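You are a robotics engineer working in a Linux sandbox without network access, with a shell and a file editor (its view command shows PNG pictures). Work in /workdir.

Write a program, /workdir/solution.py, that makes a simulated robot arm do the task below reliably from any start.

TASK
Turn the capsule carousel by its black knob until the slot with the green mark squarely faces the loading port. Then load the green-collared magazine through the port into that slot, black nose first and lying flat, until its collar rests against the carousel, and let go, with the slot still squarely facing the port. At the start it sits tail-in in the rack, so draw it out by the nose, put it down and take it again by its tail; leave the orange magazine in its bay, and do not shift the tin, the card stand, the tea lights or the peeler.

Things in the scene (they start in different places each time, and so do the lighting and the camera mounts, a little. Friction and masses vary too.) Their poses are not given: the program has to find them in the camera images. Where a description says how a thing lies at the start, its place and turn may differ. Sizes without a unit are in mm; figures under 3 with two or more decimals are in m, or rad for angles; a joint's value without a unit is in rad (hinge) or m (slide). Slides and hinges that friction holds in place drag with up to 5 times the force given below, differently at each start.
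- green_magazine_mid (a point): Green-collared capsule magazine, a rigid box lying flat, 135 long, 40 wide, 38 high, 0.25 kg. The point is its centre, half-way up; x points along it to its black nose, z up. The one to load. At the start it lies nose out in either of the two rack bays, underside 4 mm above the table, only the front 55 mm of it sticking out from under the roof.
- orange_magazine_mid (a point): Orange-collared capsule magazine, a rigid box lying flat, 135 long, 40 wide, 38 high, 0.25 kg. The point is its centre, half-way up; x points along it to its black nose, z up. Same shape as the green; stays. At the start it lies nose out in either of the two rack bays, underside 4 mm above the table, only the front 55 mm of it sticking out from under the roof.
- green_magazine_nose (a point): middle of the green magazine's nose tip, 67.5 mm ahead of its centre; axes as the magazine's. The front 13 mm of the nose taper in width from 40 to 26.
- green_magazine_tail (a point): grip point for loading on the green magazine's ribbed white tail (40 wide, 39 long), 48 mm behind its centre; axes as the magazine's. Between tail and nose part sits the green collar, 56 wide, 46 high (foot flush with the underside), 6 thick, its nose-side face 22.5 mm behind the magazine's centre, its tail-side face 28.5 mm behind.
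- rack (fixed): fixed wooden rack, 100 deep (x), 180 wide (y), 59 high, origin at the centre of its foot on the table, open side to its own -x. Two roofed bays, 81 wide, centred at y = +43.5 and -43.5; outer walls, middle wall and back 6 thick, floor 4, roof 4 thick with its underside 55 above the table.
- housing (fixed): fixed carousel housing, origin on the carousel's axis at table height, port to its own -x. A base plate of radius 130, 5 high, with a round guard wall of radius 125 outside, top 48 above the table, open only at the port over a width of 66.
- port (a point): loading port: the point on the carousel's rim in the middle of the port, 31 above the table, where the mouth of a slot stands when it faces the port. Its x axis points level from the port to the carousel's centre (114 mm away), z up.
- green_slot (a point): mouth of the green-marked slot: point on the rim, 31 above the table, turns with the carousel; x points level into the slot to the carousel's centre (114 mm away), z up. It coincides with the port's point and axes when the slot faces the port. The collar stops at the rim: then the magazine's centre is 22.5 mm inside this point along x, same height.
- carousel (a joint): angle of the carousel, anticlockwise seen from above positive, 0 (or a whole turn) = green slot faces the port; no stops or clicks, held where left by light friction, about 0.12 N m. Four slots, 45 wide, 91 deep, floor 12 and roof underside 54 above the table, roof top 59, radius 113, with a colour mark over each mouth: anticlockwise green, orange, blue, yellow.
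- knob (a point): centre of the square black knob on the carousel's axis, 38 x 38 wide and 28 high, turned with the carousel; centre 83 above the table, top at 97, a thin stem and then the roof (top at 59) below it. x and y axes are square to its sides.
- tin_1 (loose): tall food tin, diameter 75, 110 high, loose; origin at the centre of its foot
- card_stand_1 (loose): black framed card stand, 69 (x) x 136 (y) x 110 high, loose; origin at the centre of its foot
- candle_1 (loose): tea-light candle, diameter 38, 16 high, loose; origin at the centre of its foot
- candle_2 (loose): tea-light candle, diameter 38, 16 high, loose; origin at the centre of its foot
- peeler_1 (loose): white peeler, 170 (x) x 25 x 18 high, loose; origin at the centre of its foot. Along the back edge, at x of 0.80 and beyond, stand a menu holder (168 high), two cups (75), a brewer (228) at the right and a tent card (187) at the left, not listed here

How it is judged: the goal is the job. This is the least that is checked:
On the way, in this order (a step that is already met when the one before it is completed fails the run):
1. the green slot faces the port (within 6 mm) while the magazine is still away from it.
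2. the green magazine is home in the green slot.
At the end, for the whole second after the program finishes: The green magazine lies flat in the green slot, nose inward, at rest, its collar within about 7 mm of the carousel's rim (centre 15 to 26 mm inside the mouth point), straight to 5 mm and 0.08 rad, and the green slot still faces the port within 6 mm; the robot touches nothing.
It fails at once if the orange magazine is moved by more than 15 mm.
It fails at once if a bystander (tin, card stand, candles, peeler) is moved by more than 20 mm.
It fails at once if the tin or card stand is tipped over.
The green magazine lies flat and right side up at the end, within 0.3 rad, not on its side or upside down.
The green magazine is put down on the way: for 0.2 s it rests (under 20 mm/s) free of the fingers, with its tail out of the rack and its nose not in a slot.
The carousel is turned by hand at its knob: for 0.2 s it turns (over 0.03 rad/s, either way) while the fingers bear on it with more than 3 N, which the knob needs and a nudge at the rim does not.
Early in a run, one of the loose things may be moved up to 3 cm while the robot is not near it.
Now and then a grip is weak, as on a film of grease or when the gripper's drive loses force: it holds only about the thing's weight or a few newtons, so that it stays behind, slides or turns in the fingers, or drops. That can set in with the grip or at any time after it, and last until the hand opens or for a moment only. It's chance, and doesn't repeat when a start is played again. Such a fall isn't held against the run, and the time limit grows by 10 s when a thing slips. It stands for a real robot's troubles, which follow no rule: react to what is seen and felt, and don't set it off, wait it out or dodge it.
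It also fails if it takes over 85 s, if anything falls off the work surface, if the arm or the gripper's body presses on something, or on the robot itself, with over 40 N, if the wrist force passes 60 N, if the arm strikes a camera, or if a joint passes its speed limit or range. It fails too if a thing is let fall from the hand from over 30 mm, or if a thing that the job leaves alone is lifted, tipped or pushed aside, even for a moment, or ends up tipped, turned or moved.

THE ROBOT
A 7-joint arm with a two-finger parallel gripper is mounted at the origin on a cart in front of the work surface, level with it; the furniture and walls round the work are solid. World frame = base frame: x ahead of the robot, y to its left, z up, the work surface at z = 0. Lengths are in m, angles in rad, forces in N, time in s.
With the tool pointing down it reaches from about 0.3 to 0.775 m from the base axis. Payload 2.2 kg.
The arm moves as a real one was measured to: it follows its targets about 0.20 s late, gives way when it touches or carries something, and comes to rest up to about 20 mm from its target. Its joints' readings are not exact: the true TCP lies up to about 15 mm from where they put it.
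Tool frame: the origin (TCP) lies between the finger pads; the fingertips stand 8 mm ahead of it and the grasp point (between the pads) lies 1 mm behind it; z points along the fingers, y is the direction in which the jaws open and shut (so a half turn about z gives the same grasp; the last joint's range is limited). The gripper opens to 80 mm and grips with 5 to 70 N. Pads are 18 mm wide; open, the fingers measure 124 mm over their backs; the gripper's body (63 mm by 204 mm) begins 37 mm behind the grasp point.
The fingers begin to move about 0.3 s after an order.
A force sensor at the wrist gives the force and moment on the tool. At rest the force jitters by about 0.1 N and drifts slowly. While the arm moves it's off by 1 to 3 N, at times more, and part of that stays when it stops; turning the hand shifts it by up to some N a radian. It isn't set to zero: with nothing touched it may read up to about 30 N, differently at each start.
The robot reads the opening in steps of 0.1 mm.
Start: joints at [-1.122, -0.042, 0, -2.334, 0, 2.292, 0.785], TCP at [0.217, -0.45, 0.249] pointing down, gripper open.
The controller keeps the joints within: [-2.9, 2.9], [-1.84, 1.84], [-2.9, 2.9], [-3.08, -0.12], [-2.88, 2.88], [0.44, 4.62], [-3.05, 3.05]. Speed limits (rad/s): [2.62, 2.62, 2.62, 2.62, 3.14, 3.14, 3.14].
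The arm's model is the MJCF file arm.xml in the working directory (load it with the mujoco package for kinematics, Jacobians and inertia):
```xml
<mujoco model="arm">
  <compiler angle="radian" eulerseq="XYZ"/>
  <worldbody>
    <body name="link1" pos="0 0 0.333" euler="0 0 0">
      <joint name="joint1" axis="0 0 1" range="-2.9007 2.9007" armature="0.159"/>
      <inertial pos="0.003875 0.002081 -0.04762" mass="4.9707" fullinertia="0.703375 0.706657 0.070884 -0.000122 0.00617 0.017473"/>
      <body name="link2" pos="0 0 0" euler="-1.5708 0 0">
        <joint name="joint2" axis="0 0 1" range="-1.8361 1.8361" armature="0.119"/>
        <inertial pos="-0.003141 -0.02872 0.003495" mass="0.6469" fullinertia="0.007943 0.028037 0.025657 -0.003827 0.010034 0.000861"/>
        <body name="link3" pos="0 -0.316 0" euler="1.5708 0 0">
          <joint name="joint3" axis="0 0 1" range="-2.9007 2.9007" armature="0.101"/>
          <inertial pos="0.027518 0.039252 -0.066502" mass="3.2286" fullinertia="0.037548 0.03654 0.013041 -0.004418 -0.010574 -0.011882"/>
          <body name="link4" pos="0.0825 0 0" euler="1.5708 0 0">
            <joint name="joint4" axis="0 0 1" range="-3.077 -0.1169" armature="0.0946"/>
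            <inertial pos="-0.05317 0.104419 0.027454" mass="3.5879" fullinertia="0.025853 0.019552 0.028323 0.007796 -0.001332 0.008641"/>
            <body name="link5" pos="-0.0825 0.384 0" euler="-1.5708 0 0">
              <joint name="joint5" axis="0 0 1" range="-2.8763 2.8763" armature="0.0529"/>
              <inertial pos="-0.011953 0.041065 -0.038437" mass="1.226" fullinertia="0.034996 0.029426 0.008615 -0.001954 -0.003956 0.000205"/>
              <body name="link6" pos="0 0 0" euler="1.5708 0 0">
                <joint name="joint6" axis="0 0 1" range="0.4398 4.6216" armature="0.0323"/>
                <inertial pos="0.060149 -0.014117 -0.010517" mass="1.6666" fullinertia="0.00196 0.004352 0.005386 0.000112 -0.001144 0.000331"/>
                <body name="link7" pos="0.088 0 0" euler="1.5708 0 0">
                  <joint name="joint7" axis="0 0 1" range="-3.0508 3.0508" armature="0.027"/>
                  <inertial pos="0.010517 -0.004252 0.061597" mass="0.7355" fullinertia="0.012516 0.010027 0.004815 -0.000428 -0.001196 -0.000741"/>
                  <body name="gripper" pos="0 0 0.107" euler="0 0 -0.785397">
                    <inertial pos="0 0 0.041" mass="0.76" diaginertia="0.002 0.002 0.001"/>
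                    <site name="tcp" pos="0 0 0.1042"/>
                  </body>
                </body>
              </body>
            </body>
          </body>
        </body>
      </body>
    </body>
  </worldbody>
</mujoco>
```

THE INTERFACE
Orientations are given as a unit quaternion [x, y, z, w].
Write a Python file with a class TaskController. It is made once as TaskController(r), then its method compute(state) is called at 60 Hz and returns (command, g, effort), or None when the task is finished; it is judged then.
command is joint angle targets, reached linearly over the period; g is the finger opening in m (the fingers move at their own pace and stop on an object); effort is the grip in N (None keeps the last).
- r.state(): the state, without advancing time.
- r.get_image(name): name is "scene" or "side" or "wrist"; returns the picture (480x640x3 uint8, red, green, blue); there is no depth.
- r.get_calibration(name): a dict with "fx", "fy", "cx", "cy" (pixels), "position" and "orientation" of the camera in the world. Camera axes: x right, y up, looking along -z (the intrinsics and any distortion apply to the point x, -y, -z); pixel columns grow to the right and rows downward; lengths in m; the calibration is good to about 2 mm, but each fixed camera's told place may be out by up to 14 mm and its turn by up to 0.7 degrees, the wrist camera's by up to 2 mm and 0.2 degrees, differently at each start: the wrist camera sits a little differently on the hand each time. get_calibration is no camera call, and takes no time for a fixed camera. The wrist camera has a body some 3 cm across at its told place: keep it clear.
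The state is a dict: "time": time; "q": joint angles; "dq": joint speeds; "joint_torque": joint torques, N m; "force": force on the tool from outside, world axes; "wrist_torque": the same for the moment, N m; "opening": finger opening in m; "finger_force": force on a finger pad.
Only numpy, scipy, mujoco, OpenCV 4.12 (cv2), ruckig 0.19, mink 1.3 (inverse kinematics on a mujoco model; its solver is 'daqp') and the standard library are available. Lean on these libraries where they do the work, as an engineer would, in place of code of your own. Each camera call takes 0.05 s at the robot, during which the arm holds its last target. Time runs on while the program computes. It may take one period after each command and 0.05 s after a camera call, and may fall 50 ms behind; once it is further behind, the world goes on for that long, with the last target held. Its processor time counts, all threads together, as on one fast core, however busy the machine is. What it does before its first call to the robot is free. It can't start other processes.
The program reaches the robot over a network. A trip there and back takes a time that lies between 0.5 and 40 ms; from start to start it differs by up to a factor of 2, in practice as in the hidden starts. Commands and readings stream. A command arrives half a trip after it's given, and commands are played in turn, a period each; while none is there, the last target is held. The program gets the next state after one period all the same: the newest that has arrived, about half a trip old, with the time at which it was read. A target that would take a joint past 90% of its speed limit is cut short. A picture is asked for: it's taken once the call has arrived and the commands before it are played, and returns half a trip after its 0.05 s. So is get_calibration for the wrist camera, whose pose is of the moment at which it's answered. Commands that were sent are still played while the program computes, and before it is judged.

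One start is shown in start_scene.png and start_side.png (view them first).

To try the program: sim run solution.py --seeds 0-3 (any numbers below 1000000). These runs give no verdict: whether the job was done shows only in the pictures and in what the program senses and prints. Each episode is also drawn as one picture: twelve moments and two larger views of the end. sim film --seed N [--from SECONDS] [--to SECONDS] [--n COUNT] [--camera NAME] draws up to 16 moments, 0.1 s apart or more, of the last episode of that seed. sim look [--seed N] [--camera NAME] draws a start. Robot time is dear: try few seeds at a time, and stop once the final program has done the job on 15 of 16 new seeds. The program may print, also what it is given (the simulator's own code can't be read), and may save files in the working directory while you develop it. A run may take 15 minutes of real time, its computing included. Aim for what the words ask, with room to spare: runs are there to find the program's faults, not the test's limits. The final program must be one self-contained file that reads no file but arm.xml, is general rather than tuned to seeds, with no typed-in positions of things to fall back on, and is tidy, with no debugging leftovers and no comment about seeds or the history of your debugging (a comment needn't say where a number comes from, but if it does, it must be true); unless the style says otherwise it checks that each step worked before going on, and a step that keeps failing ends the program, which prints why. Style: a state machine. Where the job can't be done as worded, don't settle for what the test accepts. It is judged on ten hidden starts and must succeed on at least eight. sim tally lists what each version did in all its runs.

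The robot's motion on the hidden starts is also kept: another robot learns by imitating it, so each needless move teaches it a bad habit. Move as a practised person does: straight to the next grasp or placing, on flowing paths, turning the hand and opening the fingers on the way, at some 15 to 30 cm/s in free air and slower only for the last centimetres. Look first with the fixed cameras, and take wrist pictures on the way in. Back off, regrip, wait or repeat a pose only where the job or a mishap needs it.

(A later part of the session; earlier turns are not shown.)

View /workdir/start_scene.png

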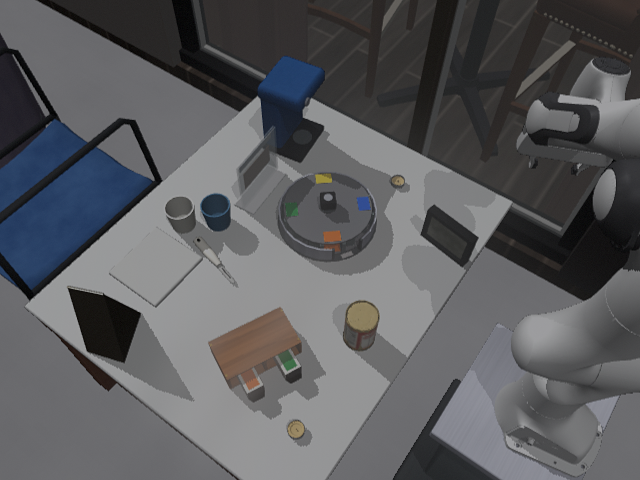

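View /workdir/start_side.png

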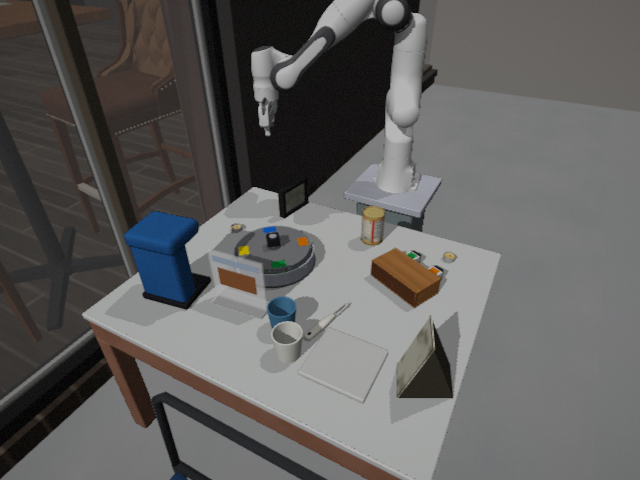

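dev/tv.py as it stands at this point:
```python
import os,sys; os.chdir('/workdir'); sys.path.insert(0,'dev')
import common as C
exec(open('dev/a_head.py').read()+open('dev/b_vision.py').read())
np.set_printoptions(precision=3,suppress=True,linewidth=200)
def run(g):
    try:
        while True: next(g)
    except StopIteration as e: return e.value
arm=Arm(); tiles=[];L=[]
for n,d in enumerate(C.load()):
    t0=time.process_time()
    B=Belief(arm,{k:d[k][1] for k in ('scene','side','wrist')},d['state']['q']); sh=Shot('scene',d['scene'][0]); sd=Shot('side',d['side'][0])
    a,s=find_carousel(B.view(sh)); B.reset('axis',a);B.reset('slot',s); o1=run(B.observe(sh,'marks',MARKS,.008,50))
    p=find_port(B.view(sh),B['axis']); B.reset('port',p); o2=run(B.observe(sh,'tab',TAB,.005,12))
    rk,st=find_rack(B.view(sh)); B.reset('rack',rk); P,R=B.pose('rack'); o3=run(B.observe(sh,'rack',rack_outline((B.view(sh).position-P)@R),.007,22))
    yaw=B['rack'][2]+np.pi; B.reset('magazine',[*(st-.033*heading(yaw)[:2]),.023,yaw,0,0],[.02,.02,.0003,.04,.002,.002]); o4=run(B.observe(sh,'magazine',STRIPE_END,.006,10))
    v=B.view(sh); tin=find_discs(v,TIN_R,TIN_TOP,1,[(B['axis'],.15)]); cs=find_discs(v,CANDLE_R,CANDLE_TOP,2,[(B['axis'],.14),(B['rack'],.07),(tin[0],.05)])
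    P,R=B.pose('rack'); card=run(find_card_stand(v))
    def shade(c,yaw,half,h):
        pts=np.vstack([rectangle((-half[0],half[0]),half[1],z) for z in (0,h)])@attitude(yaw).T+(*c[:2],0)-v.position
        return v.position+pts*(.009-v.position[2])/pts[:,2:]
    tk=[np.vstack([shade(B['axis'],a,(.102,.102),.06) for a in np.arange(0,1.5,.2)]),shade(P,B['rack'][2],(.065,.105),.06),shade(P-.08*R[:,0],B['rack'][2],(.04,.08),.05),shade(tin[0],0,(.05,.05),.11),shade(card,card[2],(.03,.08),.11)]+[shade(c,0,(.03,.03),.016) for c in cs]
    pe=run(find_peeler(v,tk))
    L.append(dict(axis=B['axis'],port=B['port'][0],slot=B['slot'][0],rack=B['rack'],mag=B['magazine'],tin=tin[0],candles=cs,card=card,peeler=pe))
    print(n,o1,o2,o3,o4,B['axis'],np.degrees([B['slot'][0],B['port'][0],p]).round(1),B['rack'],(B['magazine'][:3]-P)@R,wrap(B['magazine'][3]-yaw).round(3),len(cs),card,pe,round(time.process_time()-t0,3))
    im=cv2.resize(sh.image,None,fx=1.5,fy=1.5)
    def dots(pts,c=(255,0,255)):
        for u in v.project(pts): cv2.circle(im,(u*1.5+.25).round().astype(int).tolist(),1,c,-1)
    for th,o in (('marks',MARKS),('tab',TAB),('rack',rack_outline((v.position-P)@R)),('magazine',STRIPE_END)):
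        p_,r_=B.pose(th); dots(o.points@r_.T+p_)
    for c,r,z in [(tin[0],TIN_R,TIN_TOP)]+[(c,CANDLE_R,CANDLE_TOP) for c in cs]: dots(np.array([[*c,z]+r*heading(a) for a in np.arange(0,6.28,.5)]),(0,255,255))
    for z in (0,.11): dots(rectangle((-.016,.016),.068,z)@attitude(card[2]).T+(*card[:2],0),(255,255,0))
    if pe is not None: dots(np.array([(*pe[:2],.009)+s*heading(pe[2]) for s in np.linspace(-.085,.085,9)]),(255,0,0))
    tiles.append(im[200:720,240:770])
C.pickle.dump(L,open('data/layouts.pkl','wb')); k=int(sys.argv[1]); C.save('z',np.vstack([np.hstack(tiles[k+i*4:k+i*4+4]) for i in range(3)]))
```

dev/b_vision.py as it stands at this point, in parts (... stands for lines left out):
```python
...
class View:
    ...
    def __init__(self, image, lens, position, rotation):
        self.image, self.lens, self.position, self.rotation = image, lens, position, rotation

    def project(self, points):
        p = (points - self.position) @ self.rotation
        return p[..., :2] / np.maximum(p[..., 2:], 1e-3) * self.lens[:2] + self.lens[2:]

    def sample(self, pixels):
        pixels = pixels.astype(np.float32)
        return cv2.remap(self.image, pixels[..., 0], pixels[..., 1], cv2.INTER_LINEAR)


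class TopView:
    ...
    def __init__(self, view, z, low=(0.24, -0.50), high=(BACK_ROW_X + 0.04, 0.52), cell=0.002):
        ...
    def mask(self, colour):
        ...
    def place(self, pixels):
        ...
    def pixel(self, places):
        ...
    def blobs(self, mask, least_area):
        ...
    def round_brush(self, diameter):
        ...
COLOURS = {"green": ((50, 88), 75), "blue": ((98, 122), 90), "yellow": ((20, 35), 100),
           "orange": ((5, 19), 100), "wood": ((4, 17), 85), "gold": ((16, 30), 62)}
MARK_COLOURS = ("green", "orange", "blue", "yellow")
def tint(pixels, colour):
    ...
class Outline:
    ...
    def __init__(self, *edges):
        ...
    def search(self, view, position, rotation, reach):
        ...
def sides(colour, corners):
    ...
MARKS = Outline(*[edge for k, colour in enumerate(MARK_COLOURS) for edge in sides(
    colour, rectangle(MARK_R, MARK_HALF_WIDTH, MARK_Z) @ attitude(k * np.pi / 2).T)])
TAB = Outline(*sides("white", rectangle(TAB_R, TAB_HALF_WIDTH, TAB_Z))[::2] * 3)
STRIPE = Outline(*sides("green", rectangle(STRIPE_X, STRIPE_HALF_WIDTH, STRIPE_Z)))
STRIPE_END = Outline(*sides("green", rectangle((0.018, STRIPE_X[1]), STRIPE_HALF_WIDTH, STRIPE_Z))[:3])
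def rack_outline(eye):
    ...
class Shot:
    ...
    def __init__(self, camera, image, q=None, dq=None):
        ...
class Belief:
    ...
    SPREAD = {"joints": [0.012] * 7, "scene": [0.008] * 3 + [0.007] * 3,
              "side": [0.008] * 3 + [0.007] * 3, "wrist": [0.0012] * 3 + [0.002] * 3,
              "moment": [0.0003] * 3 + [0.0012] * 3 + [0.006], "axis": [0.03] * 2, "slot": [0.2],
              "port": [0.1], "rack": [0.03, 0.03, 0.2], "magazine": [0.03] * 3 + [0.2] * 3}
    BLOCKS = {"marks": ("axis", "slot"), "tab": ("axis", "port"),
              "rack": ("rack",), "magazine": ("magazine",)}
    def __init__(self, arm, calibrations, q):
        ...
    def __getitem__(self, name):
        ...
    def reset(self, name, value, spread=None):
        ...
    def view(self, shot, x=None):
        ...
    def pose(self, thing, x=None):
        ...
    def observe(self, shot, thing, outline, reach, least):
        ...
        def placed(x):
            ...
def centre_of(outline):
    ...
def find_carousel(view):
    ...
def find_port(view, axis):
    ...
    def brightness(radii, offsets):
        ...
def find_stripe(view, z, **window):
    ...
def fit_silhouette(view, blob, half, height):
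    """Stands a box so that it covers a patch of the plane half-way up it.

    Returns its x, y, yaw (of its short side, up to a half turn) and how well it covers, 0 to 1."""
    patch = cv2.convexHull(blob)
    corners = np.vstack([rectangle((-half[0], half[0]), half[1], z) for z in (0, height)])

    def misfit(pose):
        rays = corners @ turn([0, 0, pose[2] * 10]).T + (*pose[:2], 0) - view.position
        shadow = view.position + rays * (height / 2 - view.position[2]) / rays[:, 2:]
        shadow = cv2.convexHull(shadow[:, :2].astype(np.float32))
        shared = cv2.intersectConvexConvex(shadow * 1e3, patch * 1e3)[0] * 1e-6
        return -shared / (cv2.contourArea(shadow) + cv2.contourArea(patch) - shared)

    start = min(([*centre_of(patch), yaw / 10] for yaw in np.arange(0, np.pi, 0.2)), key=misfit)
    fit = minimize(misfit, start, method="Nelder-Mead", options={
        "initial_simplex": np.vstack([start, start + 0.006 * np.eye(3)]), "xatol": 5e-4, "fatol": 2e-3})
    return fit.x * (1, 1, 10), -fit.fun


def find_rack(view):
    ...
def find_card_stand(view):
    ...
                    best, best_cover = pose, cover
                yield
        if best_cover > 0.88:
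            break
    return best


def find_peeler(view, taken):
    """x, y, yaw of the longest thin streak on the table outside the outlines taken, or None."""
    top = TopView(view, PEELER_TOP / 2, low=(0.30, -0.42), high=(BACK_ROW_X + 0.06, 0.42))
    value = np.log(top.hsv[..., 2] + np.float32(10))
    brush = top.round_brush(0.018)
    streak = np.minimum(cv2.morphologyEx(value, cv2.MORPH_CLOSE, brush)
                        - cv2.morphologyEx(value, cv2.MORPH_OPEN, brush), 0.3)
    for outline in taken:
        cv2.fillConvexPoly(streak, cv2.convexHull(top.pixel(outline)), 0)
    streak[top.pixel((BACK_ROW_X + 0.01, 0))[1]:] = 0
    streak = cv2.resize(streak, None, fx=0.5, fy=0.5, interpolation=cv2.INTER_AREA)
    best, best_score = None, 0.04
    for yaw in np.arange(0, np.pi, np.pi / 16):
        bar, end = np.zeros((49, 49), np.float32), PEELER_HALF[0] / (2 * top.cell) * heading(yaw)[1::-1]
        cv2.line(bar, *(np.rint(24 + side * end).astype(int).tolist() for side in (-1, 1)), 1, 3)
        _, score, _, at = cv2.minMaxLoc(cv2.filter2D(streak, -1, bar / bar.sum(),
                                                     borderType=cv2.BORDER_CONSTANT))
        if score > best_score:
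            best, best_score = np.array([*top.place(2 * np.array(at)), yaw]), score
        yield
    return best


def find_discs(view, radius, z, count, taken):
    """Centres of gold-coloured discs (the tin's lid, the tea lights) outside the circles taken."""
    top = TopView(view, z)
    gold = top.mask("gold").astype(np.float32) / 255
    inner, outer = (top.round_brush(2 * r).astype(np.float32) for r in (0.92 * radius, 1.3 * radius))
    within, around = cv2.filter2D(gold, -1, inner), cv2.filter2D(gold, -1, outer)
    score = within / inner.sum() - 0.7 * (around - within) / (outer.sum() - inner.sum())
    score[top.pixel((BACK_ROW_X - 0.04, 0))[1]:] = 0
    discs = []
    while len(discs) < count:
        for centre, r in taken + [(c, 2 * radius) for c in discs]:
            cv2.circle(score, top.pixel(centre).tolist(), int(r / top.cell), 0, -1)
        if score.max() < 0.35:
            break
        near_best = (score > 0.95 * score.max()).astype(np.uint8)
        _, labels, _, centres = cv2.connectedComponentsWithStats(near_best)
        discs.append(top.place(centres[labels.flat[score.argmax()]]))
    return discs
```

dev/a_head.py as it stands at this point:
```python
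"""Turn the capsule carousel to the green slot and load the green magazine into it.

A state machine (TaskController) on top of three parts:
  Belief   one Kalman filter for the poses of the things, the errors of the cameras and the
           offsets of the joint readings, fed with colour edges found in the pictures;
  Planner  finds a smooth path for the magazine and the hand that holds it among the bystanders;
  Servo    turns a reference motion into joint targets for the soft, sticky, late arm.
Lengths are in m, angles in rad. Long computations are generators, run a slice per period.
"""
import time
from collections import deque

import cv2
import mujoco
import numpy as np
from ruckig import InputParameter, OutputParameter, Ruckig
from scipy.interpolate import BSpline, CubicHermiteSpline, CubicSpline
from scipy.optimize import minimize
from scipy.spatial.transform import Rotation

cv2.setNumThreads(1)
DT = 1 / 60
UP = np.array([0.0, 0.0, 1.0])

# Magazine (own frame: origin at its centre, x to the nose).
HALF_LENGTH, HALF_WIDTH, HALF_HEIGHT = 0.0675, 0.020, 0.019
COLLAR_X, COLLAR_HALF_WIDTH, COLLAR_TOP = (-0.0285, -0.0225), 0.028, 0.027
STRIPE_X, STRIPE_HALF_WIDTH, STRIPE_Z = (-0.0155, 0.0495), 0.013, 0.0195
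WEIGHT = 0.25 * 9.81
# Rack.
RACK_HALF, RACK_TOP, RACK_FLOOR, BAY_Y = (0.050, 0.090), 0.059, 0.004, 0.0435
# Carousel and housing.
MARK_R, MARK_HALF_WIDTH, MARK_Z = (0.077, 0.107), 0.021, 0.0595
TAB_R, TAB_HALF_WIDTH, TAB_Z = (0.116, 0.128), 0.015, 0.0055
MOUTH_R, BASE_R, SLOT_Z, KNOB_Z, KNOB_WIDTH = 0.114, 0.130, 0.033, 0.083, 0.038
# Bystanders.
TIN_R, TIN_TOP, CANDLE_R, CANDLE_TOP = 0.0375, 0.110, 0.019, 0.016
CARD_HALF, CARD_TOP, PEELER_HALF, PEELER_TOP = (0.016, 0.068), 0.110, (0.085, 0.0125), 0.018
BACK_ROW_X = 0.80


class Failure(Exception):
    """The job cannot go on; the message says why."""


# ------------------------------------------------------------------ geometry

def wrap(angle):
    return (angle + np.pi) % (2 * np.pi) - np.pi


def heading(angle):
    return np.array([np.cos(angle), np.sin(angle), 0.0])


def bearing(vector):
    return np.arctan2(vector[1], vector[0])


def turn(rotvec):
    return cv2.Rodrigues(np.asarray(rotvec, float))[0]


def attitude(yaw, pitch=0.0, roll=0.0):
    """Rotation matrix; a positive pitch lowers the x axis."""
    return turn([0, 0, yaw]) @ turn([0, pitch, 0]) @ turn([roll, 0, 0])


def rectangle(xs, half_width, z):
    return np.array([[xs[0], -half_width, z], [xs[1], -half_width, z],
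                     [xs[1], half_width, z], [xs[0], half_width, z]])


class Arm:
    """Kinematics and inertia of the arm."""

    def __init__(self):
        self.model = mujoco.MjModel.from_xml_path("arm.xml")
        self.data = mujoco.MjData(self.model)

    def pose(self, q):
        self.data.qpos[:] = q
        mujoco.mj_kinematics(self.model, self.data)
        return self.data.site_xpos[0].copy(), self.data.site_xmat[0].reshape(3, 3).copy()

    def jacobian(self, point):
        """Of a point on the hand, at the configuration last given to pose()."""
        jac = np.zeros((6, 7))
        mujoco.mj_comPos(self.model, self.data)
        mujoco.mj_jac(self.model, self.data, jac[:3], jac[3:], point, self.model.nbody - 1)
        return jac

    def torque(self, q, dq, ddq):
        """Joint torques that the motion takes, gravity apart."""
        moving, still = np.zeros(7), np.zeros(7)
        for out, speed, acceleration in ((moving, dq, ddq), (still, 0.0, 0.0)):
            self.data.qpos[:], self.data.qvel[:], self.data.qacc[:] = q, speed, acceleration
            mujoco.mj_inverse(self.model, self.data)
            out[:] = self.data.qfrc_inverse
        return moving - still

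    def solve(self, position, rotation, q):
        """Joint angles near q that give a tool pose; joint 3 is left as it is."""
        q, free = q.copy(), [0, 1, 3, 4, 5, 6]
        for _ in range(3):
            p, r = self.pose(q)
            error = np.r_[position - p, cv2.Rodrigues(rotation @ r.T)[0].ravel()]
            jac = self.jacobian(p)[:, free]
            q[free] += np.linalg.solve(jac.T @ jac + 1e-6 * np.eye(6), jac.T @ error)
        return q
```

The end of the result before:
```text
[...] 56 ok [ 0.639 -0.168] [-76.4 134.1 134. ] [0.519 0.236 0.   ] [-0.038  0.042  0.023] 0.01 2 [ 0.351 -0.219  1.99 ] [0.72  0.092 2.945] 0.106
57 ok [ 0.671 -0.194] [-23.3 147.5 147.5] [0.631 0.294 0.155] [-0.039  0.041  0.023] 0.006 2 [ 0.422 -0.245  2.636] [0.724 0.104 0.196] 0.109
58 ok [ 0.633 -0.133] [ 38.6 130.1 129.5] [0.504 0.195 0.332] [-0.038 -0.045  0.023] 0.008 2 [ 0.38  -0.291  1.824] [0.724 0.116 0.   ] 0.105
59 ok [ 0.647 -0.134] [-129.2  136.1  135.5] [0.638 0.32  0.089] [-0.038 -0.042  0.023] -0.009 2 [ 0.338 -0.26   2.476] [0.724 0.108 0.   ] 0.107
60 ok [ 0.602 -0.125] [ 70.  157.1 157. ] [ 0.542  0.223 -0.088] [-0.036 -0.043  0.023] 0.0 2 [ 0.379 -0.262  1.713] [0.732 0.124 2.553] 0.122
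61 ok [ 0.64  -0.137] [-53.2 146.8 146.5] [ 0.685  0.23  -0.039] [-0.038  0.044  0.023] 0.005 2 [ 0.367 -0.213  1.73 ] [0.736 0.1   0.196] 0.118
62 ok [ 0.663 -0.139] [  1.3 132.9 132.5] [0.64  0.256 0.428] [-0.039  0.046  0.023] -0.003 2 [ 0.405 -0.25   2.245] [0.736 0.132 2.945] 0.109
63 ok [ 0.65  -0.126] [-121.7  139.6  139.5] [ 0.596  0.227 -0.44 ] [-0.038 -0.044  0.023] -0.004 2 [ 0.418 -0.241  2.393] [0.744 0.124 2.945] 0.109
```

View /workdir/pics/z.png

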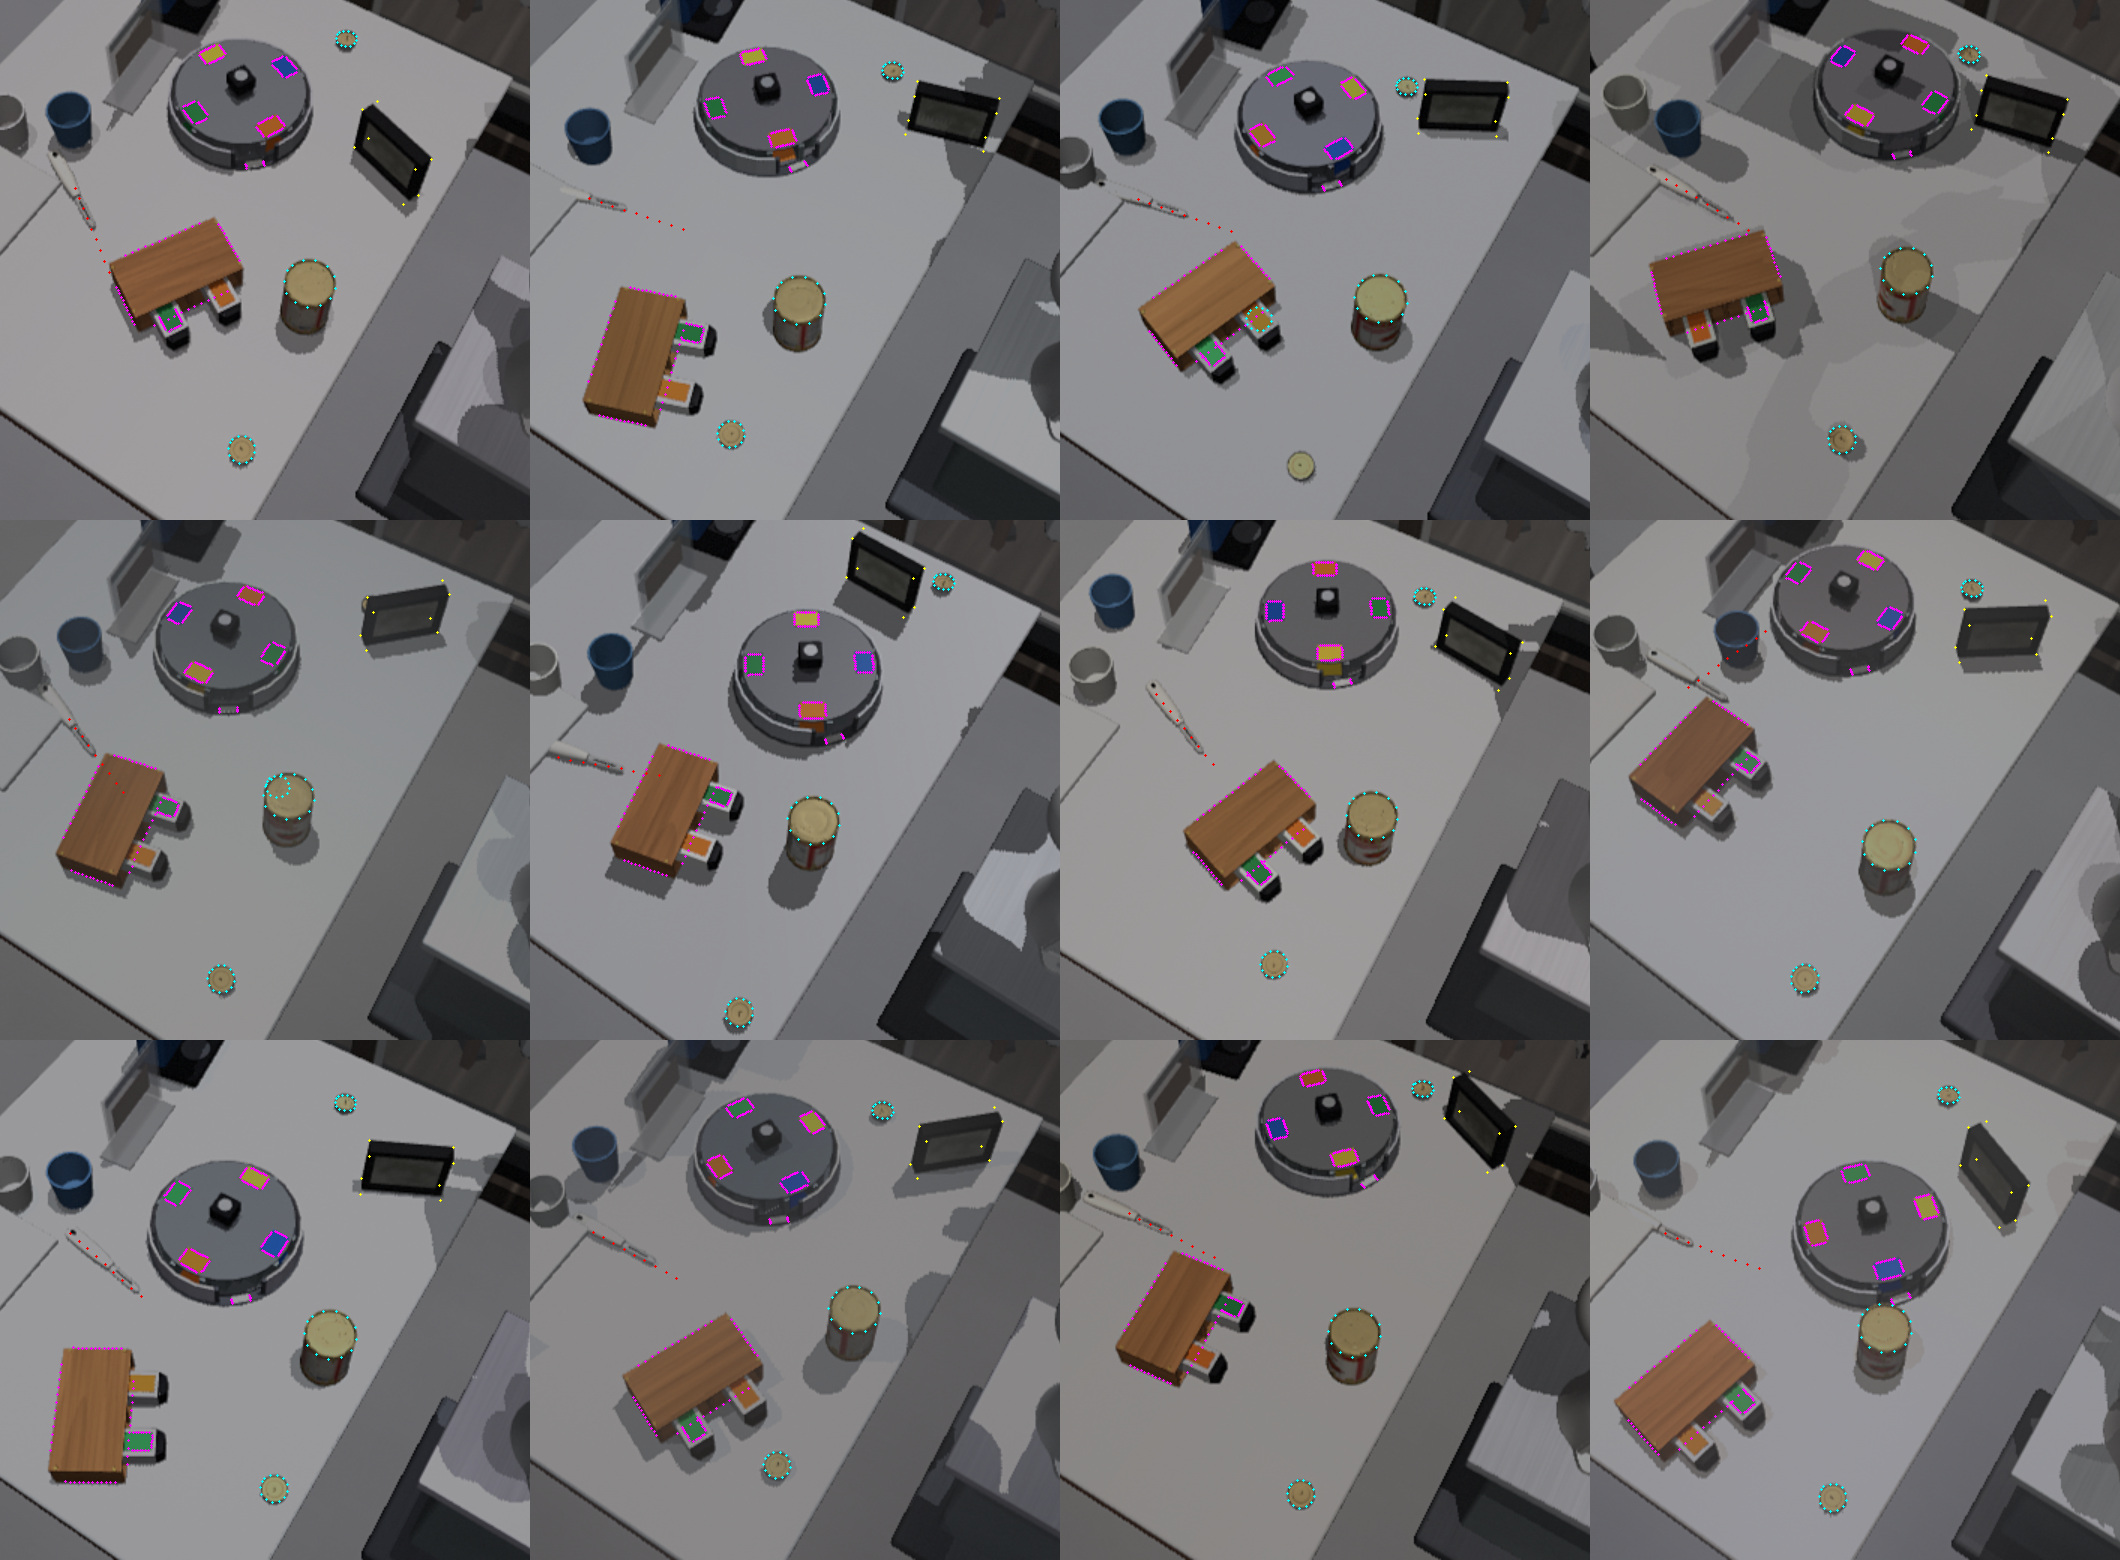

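```bash
cd /workdir/dev; python - <<'E'
s=open('b_vision.py').read()
a=s.index("def find_peeler"); b=s.index("def find_discs")
s=s[:a]+s[b:]
s=s.replace('''outside the circles taken."""''','''.

    `taken` lists the corner points of the things already found, which are passed over."""''').replace("lights) .","lights).")
s=s.replace("""    discs = []
    while len(discs) < count:
        for centre, r in taken + [(c, 2 * radius) for c in discs]:
            cv2.circle(score, top.pixel(centre).tolist(), int(r / top.cell), 0, -1)
        if score.max() < 0.35:
            break
""","""    for corners in taken:
        cv2.fillConvexPoly(score, cv2.convexHull(top.pixel(view.cast(corners, z))), 0)
    discs = []
    while len(discs) < count and score.max() > 0.35:
""").replace("""score.argmax()]]))
""","""score.argmax()]]))
        cv2.circle(score, top.pixel(discs[-1]).tolist(), int(2 * radius / top.cell), 0, -1)
""")
s=s.replace("""    def sample(self""",'''    def cast(self, points, z):
        """Where the lines of sight through the points meet the level plane z."""
        rays = points - self.position
        return self.position + rays * (z - self.position[2]) / rays[:, 2:]

    def sample(self''')
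s=s.replace("""    corners = np.vstack([rectangle((-half[0], half[0]), half[1], z) for z in (0, height)])
""","").replace("""        rays = corners @ turn([0, 0, pose[2] * 10]).T + (*pose[:2], 0) - view.position
        shadow = view.position + rays * (height / 2 - view.position[2]) / rays[:, 2:]
""","""        shadow = view.cast(box_corners(pose * np.array([1, 1, 10]), half, height), height / 2)
""")
s+='''def find_bystanders(view, axis, rack):
    """Where the tin, the tea lights and the card stand are, as lists."""
    front = rack - 0.03 * heading(rack[2])
    taken = [drum_corners(axis, BASE_R, MARK_Z),
             box_corners(front, (RACK_HALF[0] + 0.03, RACK_HALF[1]), RACK_TOP)]
    tins = find_discs(view, TIN_R, TIN_TOP, 1, taken[:1])
    yield
    taken += [drum_corners(tin, TIN_R + 0.004, TIN_TOP) for tin in tins]
    candles = find_discs(view, CANDLE_R, CANDLE_TOP, 2, taken)
    yield
    card = yield from find_card_stand(view)
    return {"tin": tins, "tea light": candles, "card stand": [] if card is None else [card]}


'''
open('b_vision.py','w').write(s)
s=open('a_head.py').read()
s=s.replace("class Arm:",'''def box_corners(pose, half, height):
    corners = np.vstack([rectangle((-half[0], half[0]), half[1], z) for z in (0, height)])
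    return corners @ turn([0, 0, pose[2]]).T + (pose[0], pose[1], 0)


def drum_corners(centre, radius, height):
    return np.array([(*centre, z) + radius * heading(a) for z in (0, height)
                     for a in np.arange(12) * np.pi / 6])


class Arm:''').replace("CARD_HALF, CARD_TOP, PEELER_HALF, PEELER_TOP = (0.016, 0.068), 0.110, (0.085, 0.0125), 0.018","CARD_HALF, CARD_TOP = (0.016, 0.068), 0.110  # the frame, as the cameras see it")
open('a_head.py','w').write(s)
s=open('tv.py').read()
a=s.index("    v=B.view(sh); tin"); b=s.index("    im=cv2.resize")
s=s[:a]+"""    v=B.view(sh); by=run(find_bystanders(v,B['axis'],B['rack'])); P,R=B.pose('rack'); tin=by['tin'];cs=by['tea light'];card=by['card stand'][0];pe=None
    L.append(dict(axis=B['axis'],port=B['port'][0],slot=B['slot'][0],rack=B['rack'],mag=B['magazine'],by=by))
    print(n,o1,o2,o3,o4,by,round(time.process_time()-t0,3))
"""+s[b:]
open('tv.py','w').write(s)
E
python tv.py 24 | sed 's/True True True True/ok/;s/array//g' | cut -c1-120
cat > st.py <<'E'
import pickle,numpy as np
L=pickle.load(open('../data/layouts.pkl','rb'))
for n,l in enumerate(L):
    def loc(p,o,a): d=p-o; return np.array([d[0]*np.cos(a)+d[1]*np.sin(a),-d[0]*np.sin(a)+d[1]*np.cos(a)])*1e3
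    t=l['by']['tin'][0]; c=max(l['by']['tea light'],key=lambda c:c[1]); m=l['mag']
    T=loc(t,l['axis'],l['port']); 
    bd=lambda p,x0,x1,h,r:np.hypot(max(x0-p[0],p[0]-x1,0),max(abs(p[1])-h,0))-r
    rk=l['rack']; R=np.array([[np.cos(rk[2]),np.sin(rk[2])],[-np.sin(rk[2]),np.cos(rk[2])]])
    pts=[rk[:2]+np.array([x,y])@R for x in np.linspace(-.05,.05,9) for y in np.linspace(-.09,.09,9)]
    dr=min(bd(loc(p,l['axis'],l['port']),130,270,30,0) for p in pts);dr2=min(bd(loc(p,l['axis'],l['port']),240,260,62,0) for p in pts)
    Tm=loc(t,m[:2],m[3])
    print(n,'lane tin',T.round(),'body %4d cam %4d rack %4d fing %4d'%(bd(T,140,282,102,37.5),bd(T,300,333,15,37.5),dr,dr2),'| draw tin',Tm.round(),'body@grasp %4d @out %4d'%(bd(Tm,6,70,102,37.5),bd(Tm,6,155,102,37.5)),'candle %d'%bd(loc(c,m[:2],m[3]),0,155,42,19))
E
python st.py
```

```text
0 ok {'tin': [([0.412, 0.101])], 'tea light': [([ 0.563, -0.379]), ([0.34 , 0.352])], 'card stand': [([ 0.366, -0.26 ,  
1 ok {'tin': [([0.396, 0.119])], 'tea light': [([0.377, 0.339]), ([ 0.495, -0.361])], 'card stand': [([ 0.38 , -0.237,  
2 ok {'tin': [([0.377, 0.101])], 'tea light': [([ 0.529, -0.364]), ([0.332, 0.334])], 'card stand': [([ 0.358, -0.248,  
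3 ok {'tin': [([0.356, 0.098])], 'tea light': [([0.345, 0.327]), ([ 0.511, -0.411])], 'card stand': [([ 0.408, -0.112,  
4 ok {'tin': [([0.394, 0.083])], 'tea light': [([ 0.527, -0.387]), ([0.416, 0.285])], 'card stand': [([ 0.416, -0.263,  
5 ok {'tin': [([0.388, 0.076])], 'tea light': [([0.397, 0.319]), ([ 0.521, -0.327])], 'card stand': [([ 0.412, -0.261,  
6 ok {'tin': [([0.389, 0.075])], 'tea light': [([0.382, 0.293]), ([ 0.579, -0.381])], 'card stand': [([ 0.403, -0.255,  
7 ok {'tin': [([0.373, 0.123])], 'tea light': [([0.344, 0.289]), ([ 0.531, -0.357])], 'card stand': [([ 0.402, -0.238,  
8 ok {'tin': [([0.378, 0.111])], 'tea light': [([ 0.529, -0.4  ]), ([0.394, 0.384])], 'card stand': [([ 0.41 , -0.233,  
9 ok {'tin': [([0.414, 0.115])], 'tea light': [([0.336, 0.273]), ([ 0.505, -0.337])], 'card stand': [([ 0.376, -0.278,  
10 ok {'tin': [([0.336, 0.161])], 'tea light': [([ 0.495, -0.343]), ([0.35 , 0.388])], 'card stand': [([ 0.4  , -0.223, 
11 ok {'tin': [([0.368, 0.068])], 'tea light': [([0.383, 0.273]), ([ 0.495, -0.413])], 'card stand': [([ 0.352, -0.265, 
12 ok {'tin': [([0.35 , 0.053])], 'tea light': [([ 0.551, -0.38 ]), ([0.407, 0.347])], 'card stand': [([ 0.39 , -0.24 , 
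13 ok {'tin': [([0.428, 0.138])], 'tea light': [([ 0.539, -0.366]), ([0.352, 0.329])], 'card stand': [([ 0.386, -0.287, 
14 ok {'tin': [([0.373, 0.136])], 'tea light': [([0.333, 0.352]), ([ 0.555, -0.316])], 'card stand': [([ 0.394, -0.204, 
15 ok {'tin': [([0.359, 0.106])], 'tea light': [([ 0.546, -0.388]), ([0.32 , 0.372])], 'card stand': [([ 0.403, -0.259, 
16 ok {'tin': [([0.362, 0.104])], 'tea light': [([ 0.565, -0.35 ]), ([0.36 , 0.337])], 'card stand': [([ 0.397, -0.314, 
17 ok {'tin': [([0.359, 0.126])], 'tea light': [([0.368, 0.337]), ([ 0.487, -0.378])], 'card stand': [([ 0.423, -0.292, 
18 ok {'tin': [([0.413, 0.128])], 'tea light': [([ 0.495, -0.385]), ([0.334, 0.245])], 'card stand': [([ 0.358, -0.229, 
19 ok {'tin': [([0.403, 0.115])], 'tea light': [([ 0.545, -0.329]), ([0.386, 0.355])], 'card stand': [([ 0.349, -0.26 , 
20 ok {'tin': [([0.401, 0.102])], 'tea light': [([0.345, 0.281]), ([ 0.563, -0.339])], 'card stand': [([ 0.358, -0.315, 
21 ok {'tin': [([0.422, 0.06 ])], 'tea light': [([ 0.54 , -0.346]), ([0.318, 0.249])], 'card stand': [([ 0.364, -0.29 , 
22 ok {'tin': [([0.383, 0.118])], 'tea light': [([0.358, 0.36 ]), ([ 0.545, -0.341])], 'card stand': [([ 0.405, -0.248, 
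23 ok {'tin': [([0.392, 0.122])], 'tea light': [([0.334, 0.345]), ([ 0.559, -0.383])], 'card stand': [([ 0.4  , -0.314, 
24 ok {'tin': [([0.373, 0.114])], 'tea light': [([ 0.577, -0.397]), ([0.342, 0.347])], 'card stand': [([ 0.385, -0.187, 
25 ok {'tin': [([0.399, 0.157])], 'tea light': [([ 0.507, -0.364]), ([0.396, 0.347])], 'card stand': [([ 0.365, -0.294, 
26 ok {'tin': [([0.364, 0.108])], 'tea light': [([ 0.545, -0.322]), ([0.351, 0.345])], 'card stand': [([ 0.431, -0.299, 
27 ok {'tin': [([0.373, 0.066])], 'tea light': [([ 0.523, -0.412]), ([0.33 , 0.295])], 'card stand': [([ 0.38 , -0.312, 
28 ok {'tin': [([0.403, 0.117])], 'tea light': [([0.364, 0.374])], 'card stand': [([ 0.413, -0.31 ,  2.395])]} 0.08
29 ok {'tin': [([0.386, 0.135])], 'tea light': [([0.339, 0.399]), ([ 0.451, -0.445])], 'card stand': [([ 0.542, -0.37 , 
30 ok {'tin': [([0.378, 0.093])], 'tea light': [([ 0.507, -0.382]), ([0.409, 0.328])], 'card stand': [([ 0.375, -0.302, 
31 ok {'tin': [([0.346, 0.16 ])], 'tea light': [([ 0.511, -0.369]), ([0.347, 0.357])], 'card stand': [([ 0.412, -0.288, 
32 ok {'tin': [([0.34, 0.08])], 'tea light': [([0.307, 0.285]), ([ 0.551, -0.381])], 'card stand': [([ 0.384, -0.274,  2
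33 ok {'tin': [([0.35 , 0.058])], 'tea light': [([0.343, 0.288]), ([ 0.513, -0.364])], 'card stand': [([ 0.361, -0.333, 
34 ok {'tin': [([0.361, 0.103])], 'tea light': [([ 0.5  , -0.434]), ([0.326, 0.316])], 'card stand': [([ 0.373, -0.382, 
35 ok {'tin': [([0.404, 0.119])], 'tea light': [([0.347, 0.339]), ([ 0.565, -0.371])], 'card stand': [([ 0.41 , -0.235, 
36 ok {'tin': [([0.349, 0.075])], 'tea light': [([0.331, 0.385]), ([ 0.531, -0.367])], 'card stand': [([ 0.369, -0.323, 
37 ok {'tin': [([0.331, 0.098])], 'tea light': [([ 0.461, -0.402]), ([0.334, 0.309])], 'card stand': [([ 0.345, -0.328, 
38 ok {'tin': [([0.356, 0.124])], 'tea light': [([ 0.523, -0.405]), ([0.366, 0.285])], 'card stand': [([ 0.349, -0.281, 
39 ok {'tin': [([0.387, 0.102])], 'tea light': [([0.335, 0.275]), ([ 0.553, -0.394])], 'card stand': [([ 0.429, -0.277, 
40 ok {'tin': [([0.442, 0.102])], 'tea light': [([0.352, 0.357])], 'card stand': [([ 0.412, -0.262,  1.74 ])]} 0.07
41 ok {'tin': [([0.401, 0.066])], 'tea light': [([ 0.525, -0.387]), ([0.385, 0.255])], 'card stand': [([ 0.385, -0.241, 
42 ok {'tin': [([0.43, 0.11])], 'tea light': [([0.395, 0.347]), ([ 0.529, -0.361])], 'card stand': [([ 0.377, -0.233,  1
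43 ok {'tin': [([0.378, 0.086])], 'tea light': [([ 0.53 , -0.367]), ([0.355, 0.323])], 'card stand': [([ 0.415, -0.308, 
44 ok {'tin': [([0.425, 0.108])], 'tea light': [([ 0.511, -0.352]), ([0.338, 0.302])], 'card stand': [([ 0.425, -0.272, 
45 ok {'tin': [([0.423, 0.056])], 'tea light': [([0.364, 0.281]), ([ 0.541, -0.329])], 'card stand': [([ 0.396, -0.312, 
46 ok {'tin': [([0.391, 0.087])], 'tea light': [([0.347, 0.258]), ([ 0.551, -0.393])], 'card stand': [([ 0.379, -0.221, 
47 ok {'tin': [([0.413, 0.067])], 'tea light': [([0.396, 0.249]), ([ 0.519, -0.329])], 'card stand': [([ 0.455, -0.228, 
48 ok {'tin': [([0.413, 0.057])], 'tea light': [([ 0.592, -0.404]), ([0.406, 0.331])], 'card stand': [([ 0.391, -0.324, 
49 ok {'tin': [([0.395, 0.081])], 'tea light': [([0.309, 0.327]), ([ 0.573, -0.326])], 'card stand': [([ 0.386, -0.241, 
50 ok {'tin': [([0.391, 0.115])], 'tea light': [([0.359, 0.32 ]), ([ 0.539, -0.373])], 'card stand': [([ 0.376, -0.269, 
51 ok {'tin': [([0.379, 0.105])], 'tea light': [([0.334, 0.289]), ([ 0.519, -0.353])], 'card stand': [([ 0.379, -0.299, 
52 ok {'tin': [([0.418, 0.058])], 'tea light': [([0.373, 0.325]), ([ 0.481, -0.349])], 'card stand': [([ 0.418, -0.241, 
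53 ok {'tin': [([0.392, 0.109])], 'tea light': [([ 0.553, -0.393]), ([0.318, 0.363])], 'card stand': [([ 0.396, -0.251, 
54 ok {'tin': [([0.338, 0.11 ])], 'tea light': [([ 0.463, -0.385]), ([0.369, 0.307])], 'card stand': [([ 0.384, -0.247, 
55 ok {'tin': [([0.39 , 0.106])], 'tea light': [([0.346, 0.264]), ([ 0.517, -0.331])], 'card stand': [([ 0.377, -0.281, 
56 ok {'tin': [([0.382, 0.08 ])], 'tea light': [([ 0.474, -0.338]), ([0.372, 0.342])], 'card stand': [([ 0.351, -0.219, 
57 ok {'tin': [([0.411, 0.137])], 'tea light': [([0.377, 0.307]), ([ 0.501, -0.349])], 'card stand': [([ 0.422, -0.245, 
58 ok {'tin': [([0.361, 0.065])], 'tea light': [([ 0.523, -0.382]), ([0.343, 0.315])], 'card stand': [([ 0.38 , -0.291, 
59 ok {'tin': [([0.368, 0.059])], 'tea light': [([ 0.533, -0.353]), ([0.36 , 0.344])], 'card stand': [([ 0.338, -0.26 , 
60 ok {'tin': [([0.367, 0.056])], 'tea light': [([0.361, 0.302]), ([ 0.487, -0.367])], 'card stand': [([ 0.379, -0.262, 
61 ok {'tin': [([0.352, 0.039])], 'tea light': [([0.407, 0.369]), ([ 0.485, -0.355])], 'card stand': [([ 0.367, -0.213, 
62 ok {'tin': [([0.396, 0.12 ])], 'tea light': [([0.375, 0.244]), ([ 0.51 , -0.391])], 'card stand': [([ 0.405, -0.25 , 
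63 ok {'tin': [([0.418, 0.087])], 'tea light': [([ 0.501, -0.366]), ([0.368, 0.281])], 'card stand': [([ 0.418, -0.241, 
0 lane tin [ 317. -101.] body   -2 cam   48 rack  247 fing  217 | draw tin [142. 250.] body@grasp  126 @out  110 candle -19
1 lane tin [386.  47.] body   66 cam   24 rack  126 fing  106 | draw tin [203.  43.] body@grasp   95 @out   10 candle 110
2 lane tin [280. -20.] body  -37 cam  -16 rack  130 fing  155 | draw tin [226.  32.] body@grasp  118 @out   33 candle 163
3 lane tin [400.  32.] body   80 cam   31 rack   99 fing   77 | draw tin [ 99. 134.] body@grasp    5 @out   -5 candle 59
4 lane tin [344.  57.] body   24 cam    5 rack  191 fing  175 | draw tin [142. 338.] body@grasp  208 @out  198 candle 72
5 lane tin [348.  90.] body   28 cam   39 rack   60 fing   45 | draw tin [138. 224.] body@grasp  102 @out   84 candle -10
6 lane tin [361.  22.] body   41 cam   -9 rack  218 fing  200 | draw tin [213. 243.] body@grasp  163 @out  114 candle -16
7 lane tin [362.  48.] body   42 cam    6 rack  154 fing  123 | draw tin [272.  73.] body@grasp  164 @out   79 candle 72
8 lane tin [385. -98.] body   65 cam   60 rack  274 fing  246 | draw tin [139. 205.] body@grasp   86 @out   65 candle 7
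9 lane tin [324. -84.] body    4 cam   31 rack  201 fing  169 | draw tin [161. 214.] body@grasp  106 @out   74 candle 58
10 lane tin [468.  59.] body  148 cam  104 rack  151 fing  136 | draw tin [236.  90.] body@grasp  128 @out   43 candle 95
11 lane tin [292. 103.] body  -27 cam   50 rack    5 fing    0 | draw tin [154. -23.] body@grasp   46 @out  -37 candle 128
12 lane tin [253. 138.] body   -1 cam   94 rack  112 fing   87 | draw tin [289. 108.] body@grasp  181 @out   96 candle 96
13 lane tin [348.  -6.] body   28 cam  -22 rack  143 fing  122 | draw tin [159.  79.] body@grasp   51 @out  -33 candle 64
14 lane tin [ 395. -127.] body   77 cam   90 rack  173 fing  143 | draw tin [ 64. 109.] body@grasp  -30 @out  -30 candle 24
15 lane tin [365. 106.] body   45 cam   59 rack    0 fing    0 | draw tin [183.  25.] body@grasp   75 @out   -9 candle 188
16 lane tin [417.  20.] body   97 cam   46 rack  120 fing  100 | draw tin [ 97. 123.] body@grasp   -3 @out  -16 candle 46
17 lane tin [412.  14.] body   92 cam   41 rack  182 fing  155 | draw tin [170. 221.] body@grasp  118 @out   82 candle 76
18 lane tin [355.  34.] body   35 cam   -8 rack  173 fing  153 | draw tin [205. 217.] body@grasp  139 @out   87 candle 89
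19 lane tin [324.  63.] body    4 cam   10 rack   45 fing   13 | draw tin [169. 183.] body@grasp   89 @out   44 candle 65
20 lane tin [353. -58.] body   33 cam   10 rack  128 fing  104 | draw tin [106. 162.] body@grasp   31 @out   22 candle -19
21 lane tin [308.  72.] body  -11 cam   19 rack  147 fing  135 | draw tin [222.  93.] body@grasp  114 @out   29 candle 58
22 lane tin [ 373. -102.] body   53 cam   58 rack  184 fing  155 | draw tin [ 84. 141.] body@grasp    3 @out    1 candle 39
23 lane tin [368.  49.] body   48 cam   11 rack   80 fing   51 | draw tin [192. 165.] body@grasp   99 @out   35 candle 87
24 lane tin [401.  17.] body   81 cam   30 rack   51 fing   23 | draw tin [102. 194.] body@grasp   59 @out   54 candle 71
25 lane tin [ 386. -136.] body   71 cam   94 rack  246 fing  216 | draw tin [183.  54.] body@grasp   75 @out   -9 candle 64
26 lane tin [385. -22.] body   65 cam   14 rack  124 fing   96 | draw tin [148. 221.] body@grasp  105 @out   81 candle 58
27 lane tin [383. -63.] body   63 cam   32 rack  218 fing  188 | draw tin [ 72. 215.] body@grasp   75 @out   75 candle 72
28 lane tin [335.  83.] body   15 cam   30 rack   74 fing   42 | draw tin [212.  49.] body@grasp  104 @out   19 candle 155
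29 lane tin [ 288. -109.] body  -28 cam   57 rack  172 fing  180 | draw tin [188. -17.] body@grasp   80 @out   -4 candle 225
30 lane tin [418. -30.] body   98 cam   48 rack  104 fing   81 | draw tin [ 99. 165.] body@grasp   31 @out   25 candle 6
31 lane tin [476. -56.] body  156 cam  110 rack  169 fing  138 | draw tin [297.  -4.] body@grasp  189 @out  104 candle 196
32 lane tin [254. 101.] body  -37 cam   59 rack  151 fing  127 | draw tin [301. 137.] body@grasp  196 @out  112 candle 49
33 lane tin [355.  70.] body   35 cam   21 rack   89 fing   66 | draw tin [ 31. 280.] body@grasp  140 @out  140 candle 14
34 lane tin [ 369. -229.] body  116 cam  179 rack  276 fing  257 | draw tin [231.   5.] body@grasp  123 @out   38 candle 170
35 lane tin [198. -68.] body  -37 cam   77 rack  225 fing  209 | draw tin [119. 205.] body@grasp   76 @out   65 candle 43
36 lane tin [379. -11.] body   59 cam    8 rack  173 fing  148 | draw tin [161. 154.] body@grasp   67 @out   15 candle 93
37 lane tin [ 391. -103.] body   71 cam   68 rack  310 fing  280 | draw tin [218. 263.] body@grasp  181 @out  135 candle 56
38 lane tin [411. -87.] body   91 cam   68 rack  199 fing  172 | draw tin [103. 228.] body@grasp   93 @out   88 candle 9
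39 lane tin [370.  24.] body   50 cam    0 rack  188 fing  165 | draw tin [237.  42.] body@grasp  129 @out   44 candle 65
40 lane tin [318.  53.] body   -1 cam    0 rack   64 fing   45 | draw tin [ 82. 233.] body@grasp   93 @out   93 candle 70
41 lane tin [327. -50.] body    7 cam   -2 rack  197 fing  165 | draw tin [186. 133.] body@grasp   82 @out    6 candle 0
42 lane tin [ 342. -156.] body   43 cam  103 rack  211 fing  180 | draw tin [153.  88.] body@grasp   45 @out  -37 candle 102
43 lane tin [377. -53.] body   57 cam   20 rack  200 fing  168 | draw tin [200. 232.] body@grasp  146 @out   99 candle 65
44 lane tin [ 319. -174.] body   42 cam  121 rack  253 fing  226 | draw tin [183. 138.] body@grasp   80 @out    7 candle 48
45 lane tin [297. -62.] body  -22 cam   10 rack  193 fing  164 | draw tin [138. 268.] body@grasp  141 @out  128 candle 76
46 lane tin [387. -70.] body   67 cam   39 rack  232 fing  206 | draw tin [128. 193.] body@grasp   69 @out   53 candle 30
47 lane tin [312.  82.] body   -7 cam   29 rack   59 fing   33 | draw tin [118. 185.] body@grasp   58 @out   45 candle 41
48 lane tin [319. -52.] body    0 cam    0 rack  159 fing  132 | draw tin [ 63. 167.] body@grasp   27 @out   27 candle 37
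49 lane tin [332. -34.] body   12 cam  -18 rack  251 fing  219 | draw tin [263. 123.] body@grasp  156 @out   72 candle 123
50 lane tin [ 339. -111.] body   20 cam   58 rack  194 fing  176 | draw tin [214. 142.] body@grasp  112 @out   33 candle 44
51 lane tin [400.  29.] body   80 cam   30 rack   68 fing   45 | draw tin [140. 191.] body@grasp   75 @out   51 candle 70
52 lane tin [294.  85.] body  -25 cam   32 rack  153 fing  133 | draw tin [239. 248.] body@grasp  185 @out  131 candle 22
53 lane tin [267. -36.] body  -37 cam    1 rack  132 fing  171 | draw tin [223. 129.] body@grasp  117 @out   35 candle 108
54 lane tin [382. -58.] body   62 cam   27 rack  211 fing  189 | draw tin [271. 136.] body@grasp  166 @out   83 candle 117
55 lane tin [360.  59.] body   40 cam   14 rack  120 fing  104 | draw tin [181. 204.] body@grasp  112 @out   67 candle 11
56 lane tin [357.  13.] body   37 cam  -13 rack   98 fing   83 | draw tin [101. 197.] body@grasp   62 @out   57 candle 4
57 lane tin [ 397. -139.] body   83 cam  102 rack  259 fing  227 | draw tin [204. 161.] body@grasp  108 @out   39 candle 36
58 lane tin [327.  81.] body    7 cam   28 rack    3 fing    0 | draw tin [139.  31.] body@grasp   31 @out  -37 candle 150
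59 lane tin [335.  55.] body   15 cam    2 rack  194 fing  163 | draw tin [253. 196.] body@grasp  167 @out   98 candle 75
60 lane tin [287. -74.] body  -32 cam   23 rack  165 fing  136 | draw tin [123. 139.] body@grasp   27 @out    0 candle 44
61 lane tin [338.  11.] body   18 cam  -32 rack  198 fing  184 | draw tin [289. 246.] body@grasp  224 @out  159 candle 80
62 lane tin [371.  19.] body   51 cam    0 rack  146 fing  115 | draw tin [240.  69.] body@grasp  132 @out   47 candle 34
63 lane tin [314. -12.] body   -5 cam  -37 rack  106 fing   78 | draw tin [ 63. 158.] body@grasp   18 @out   18 candle 18
```

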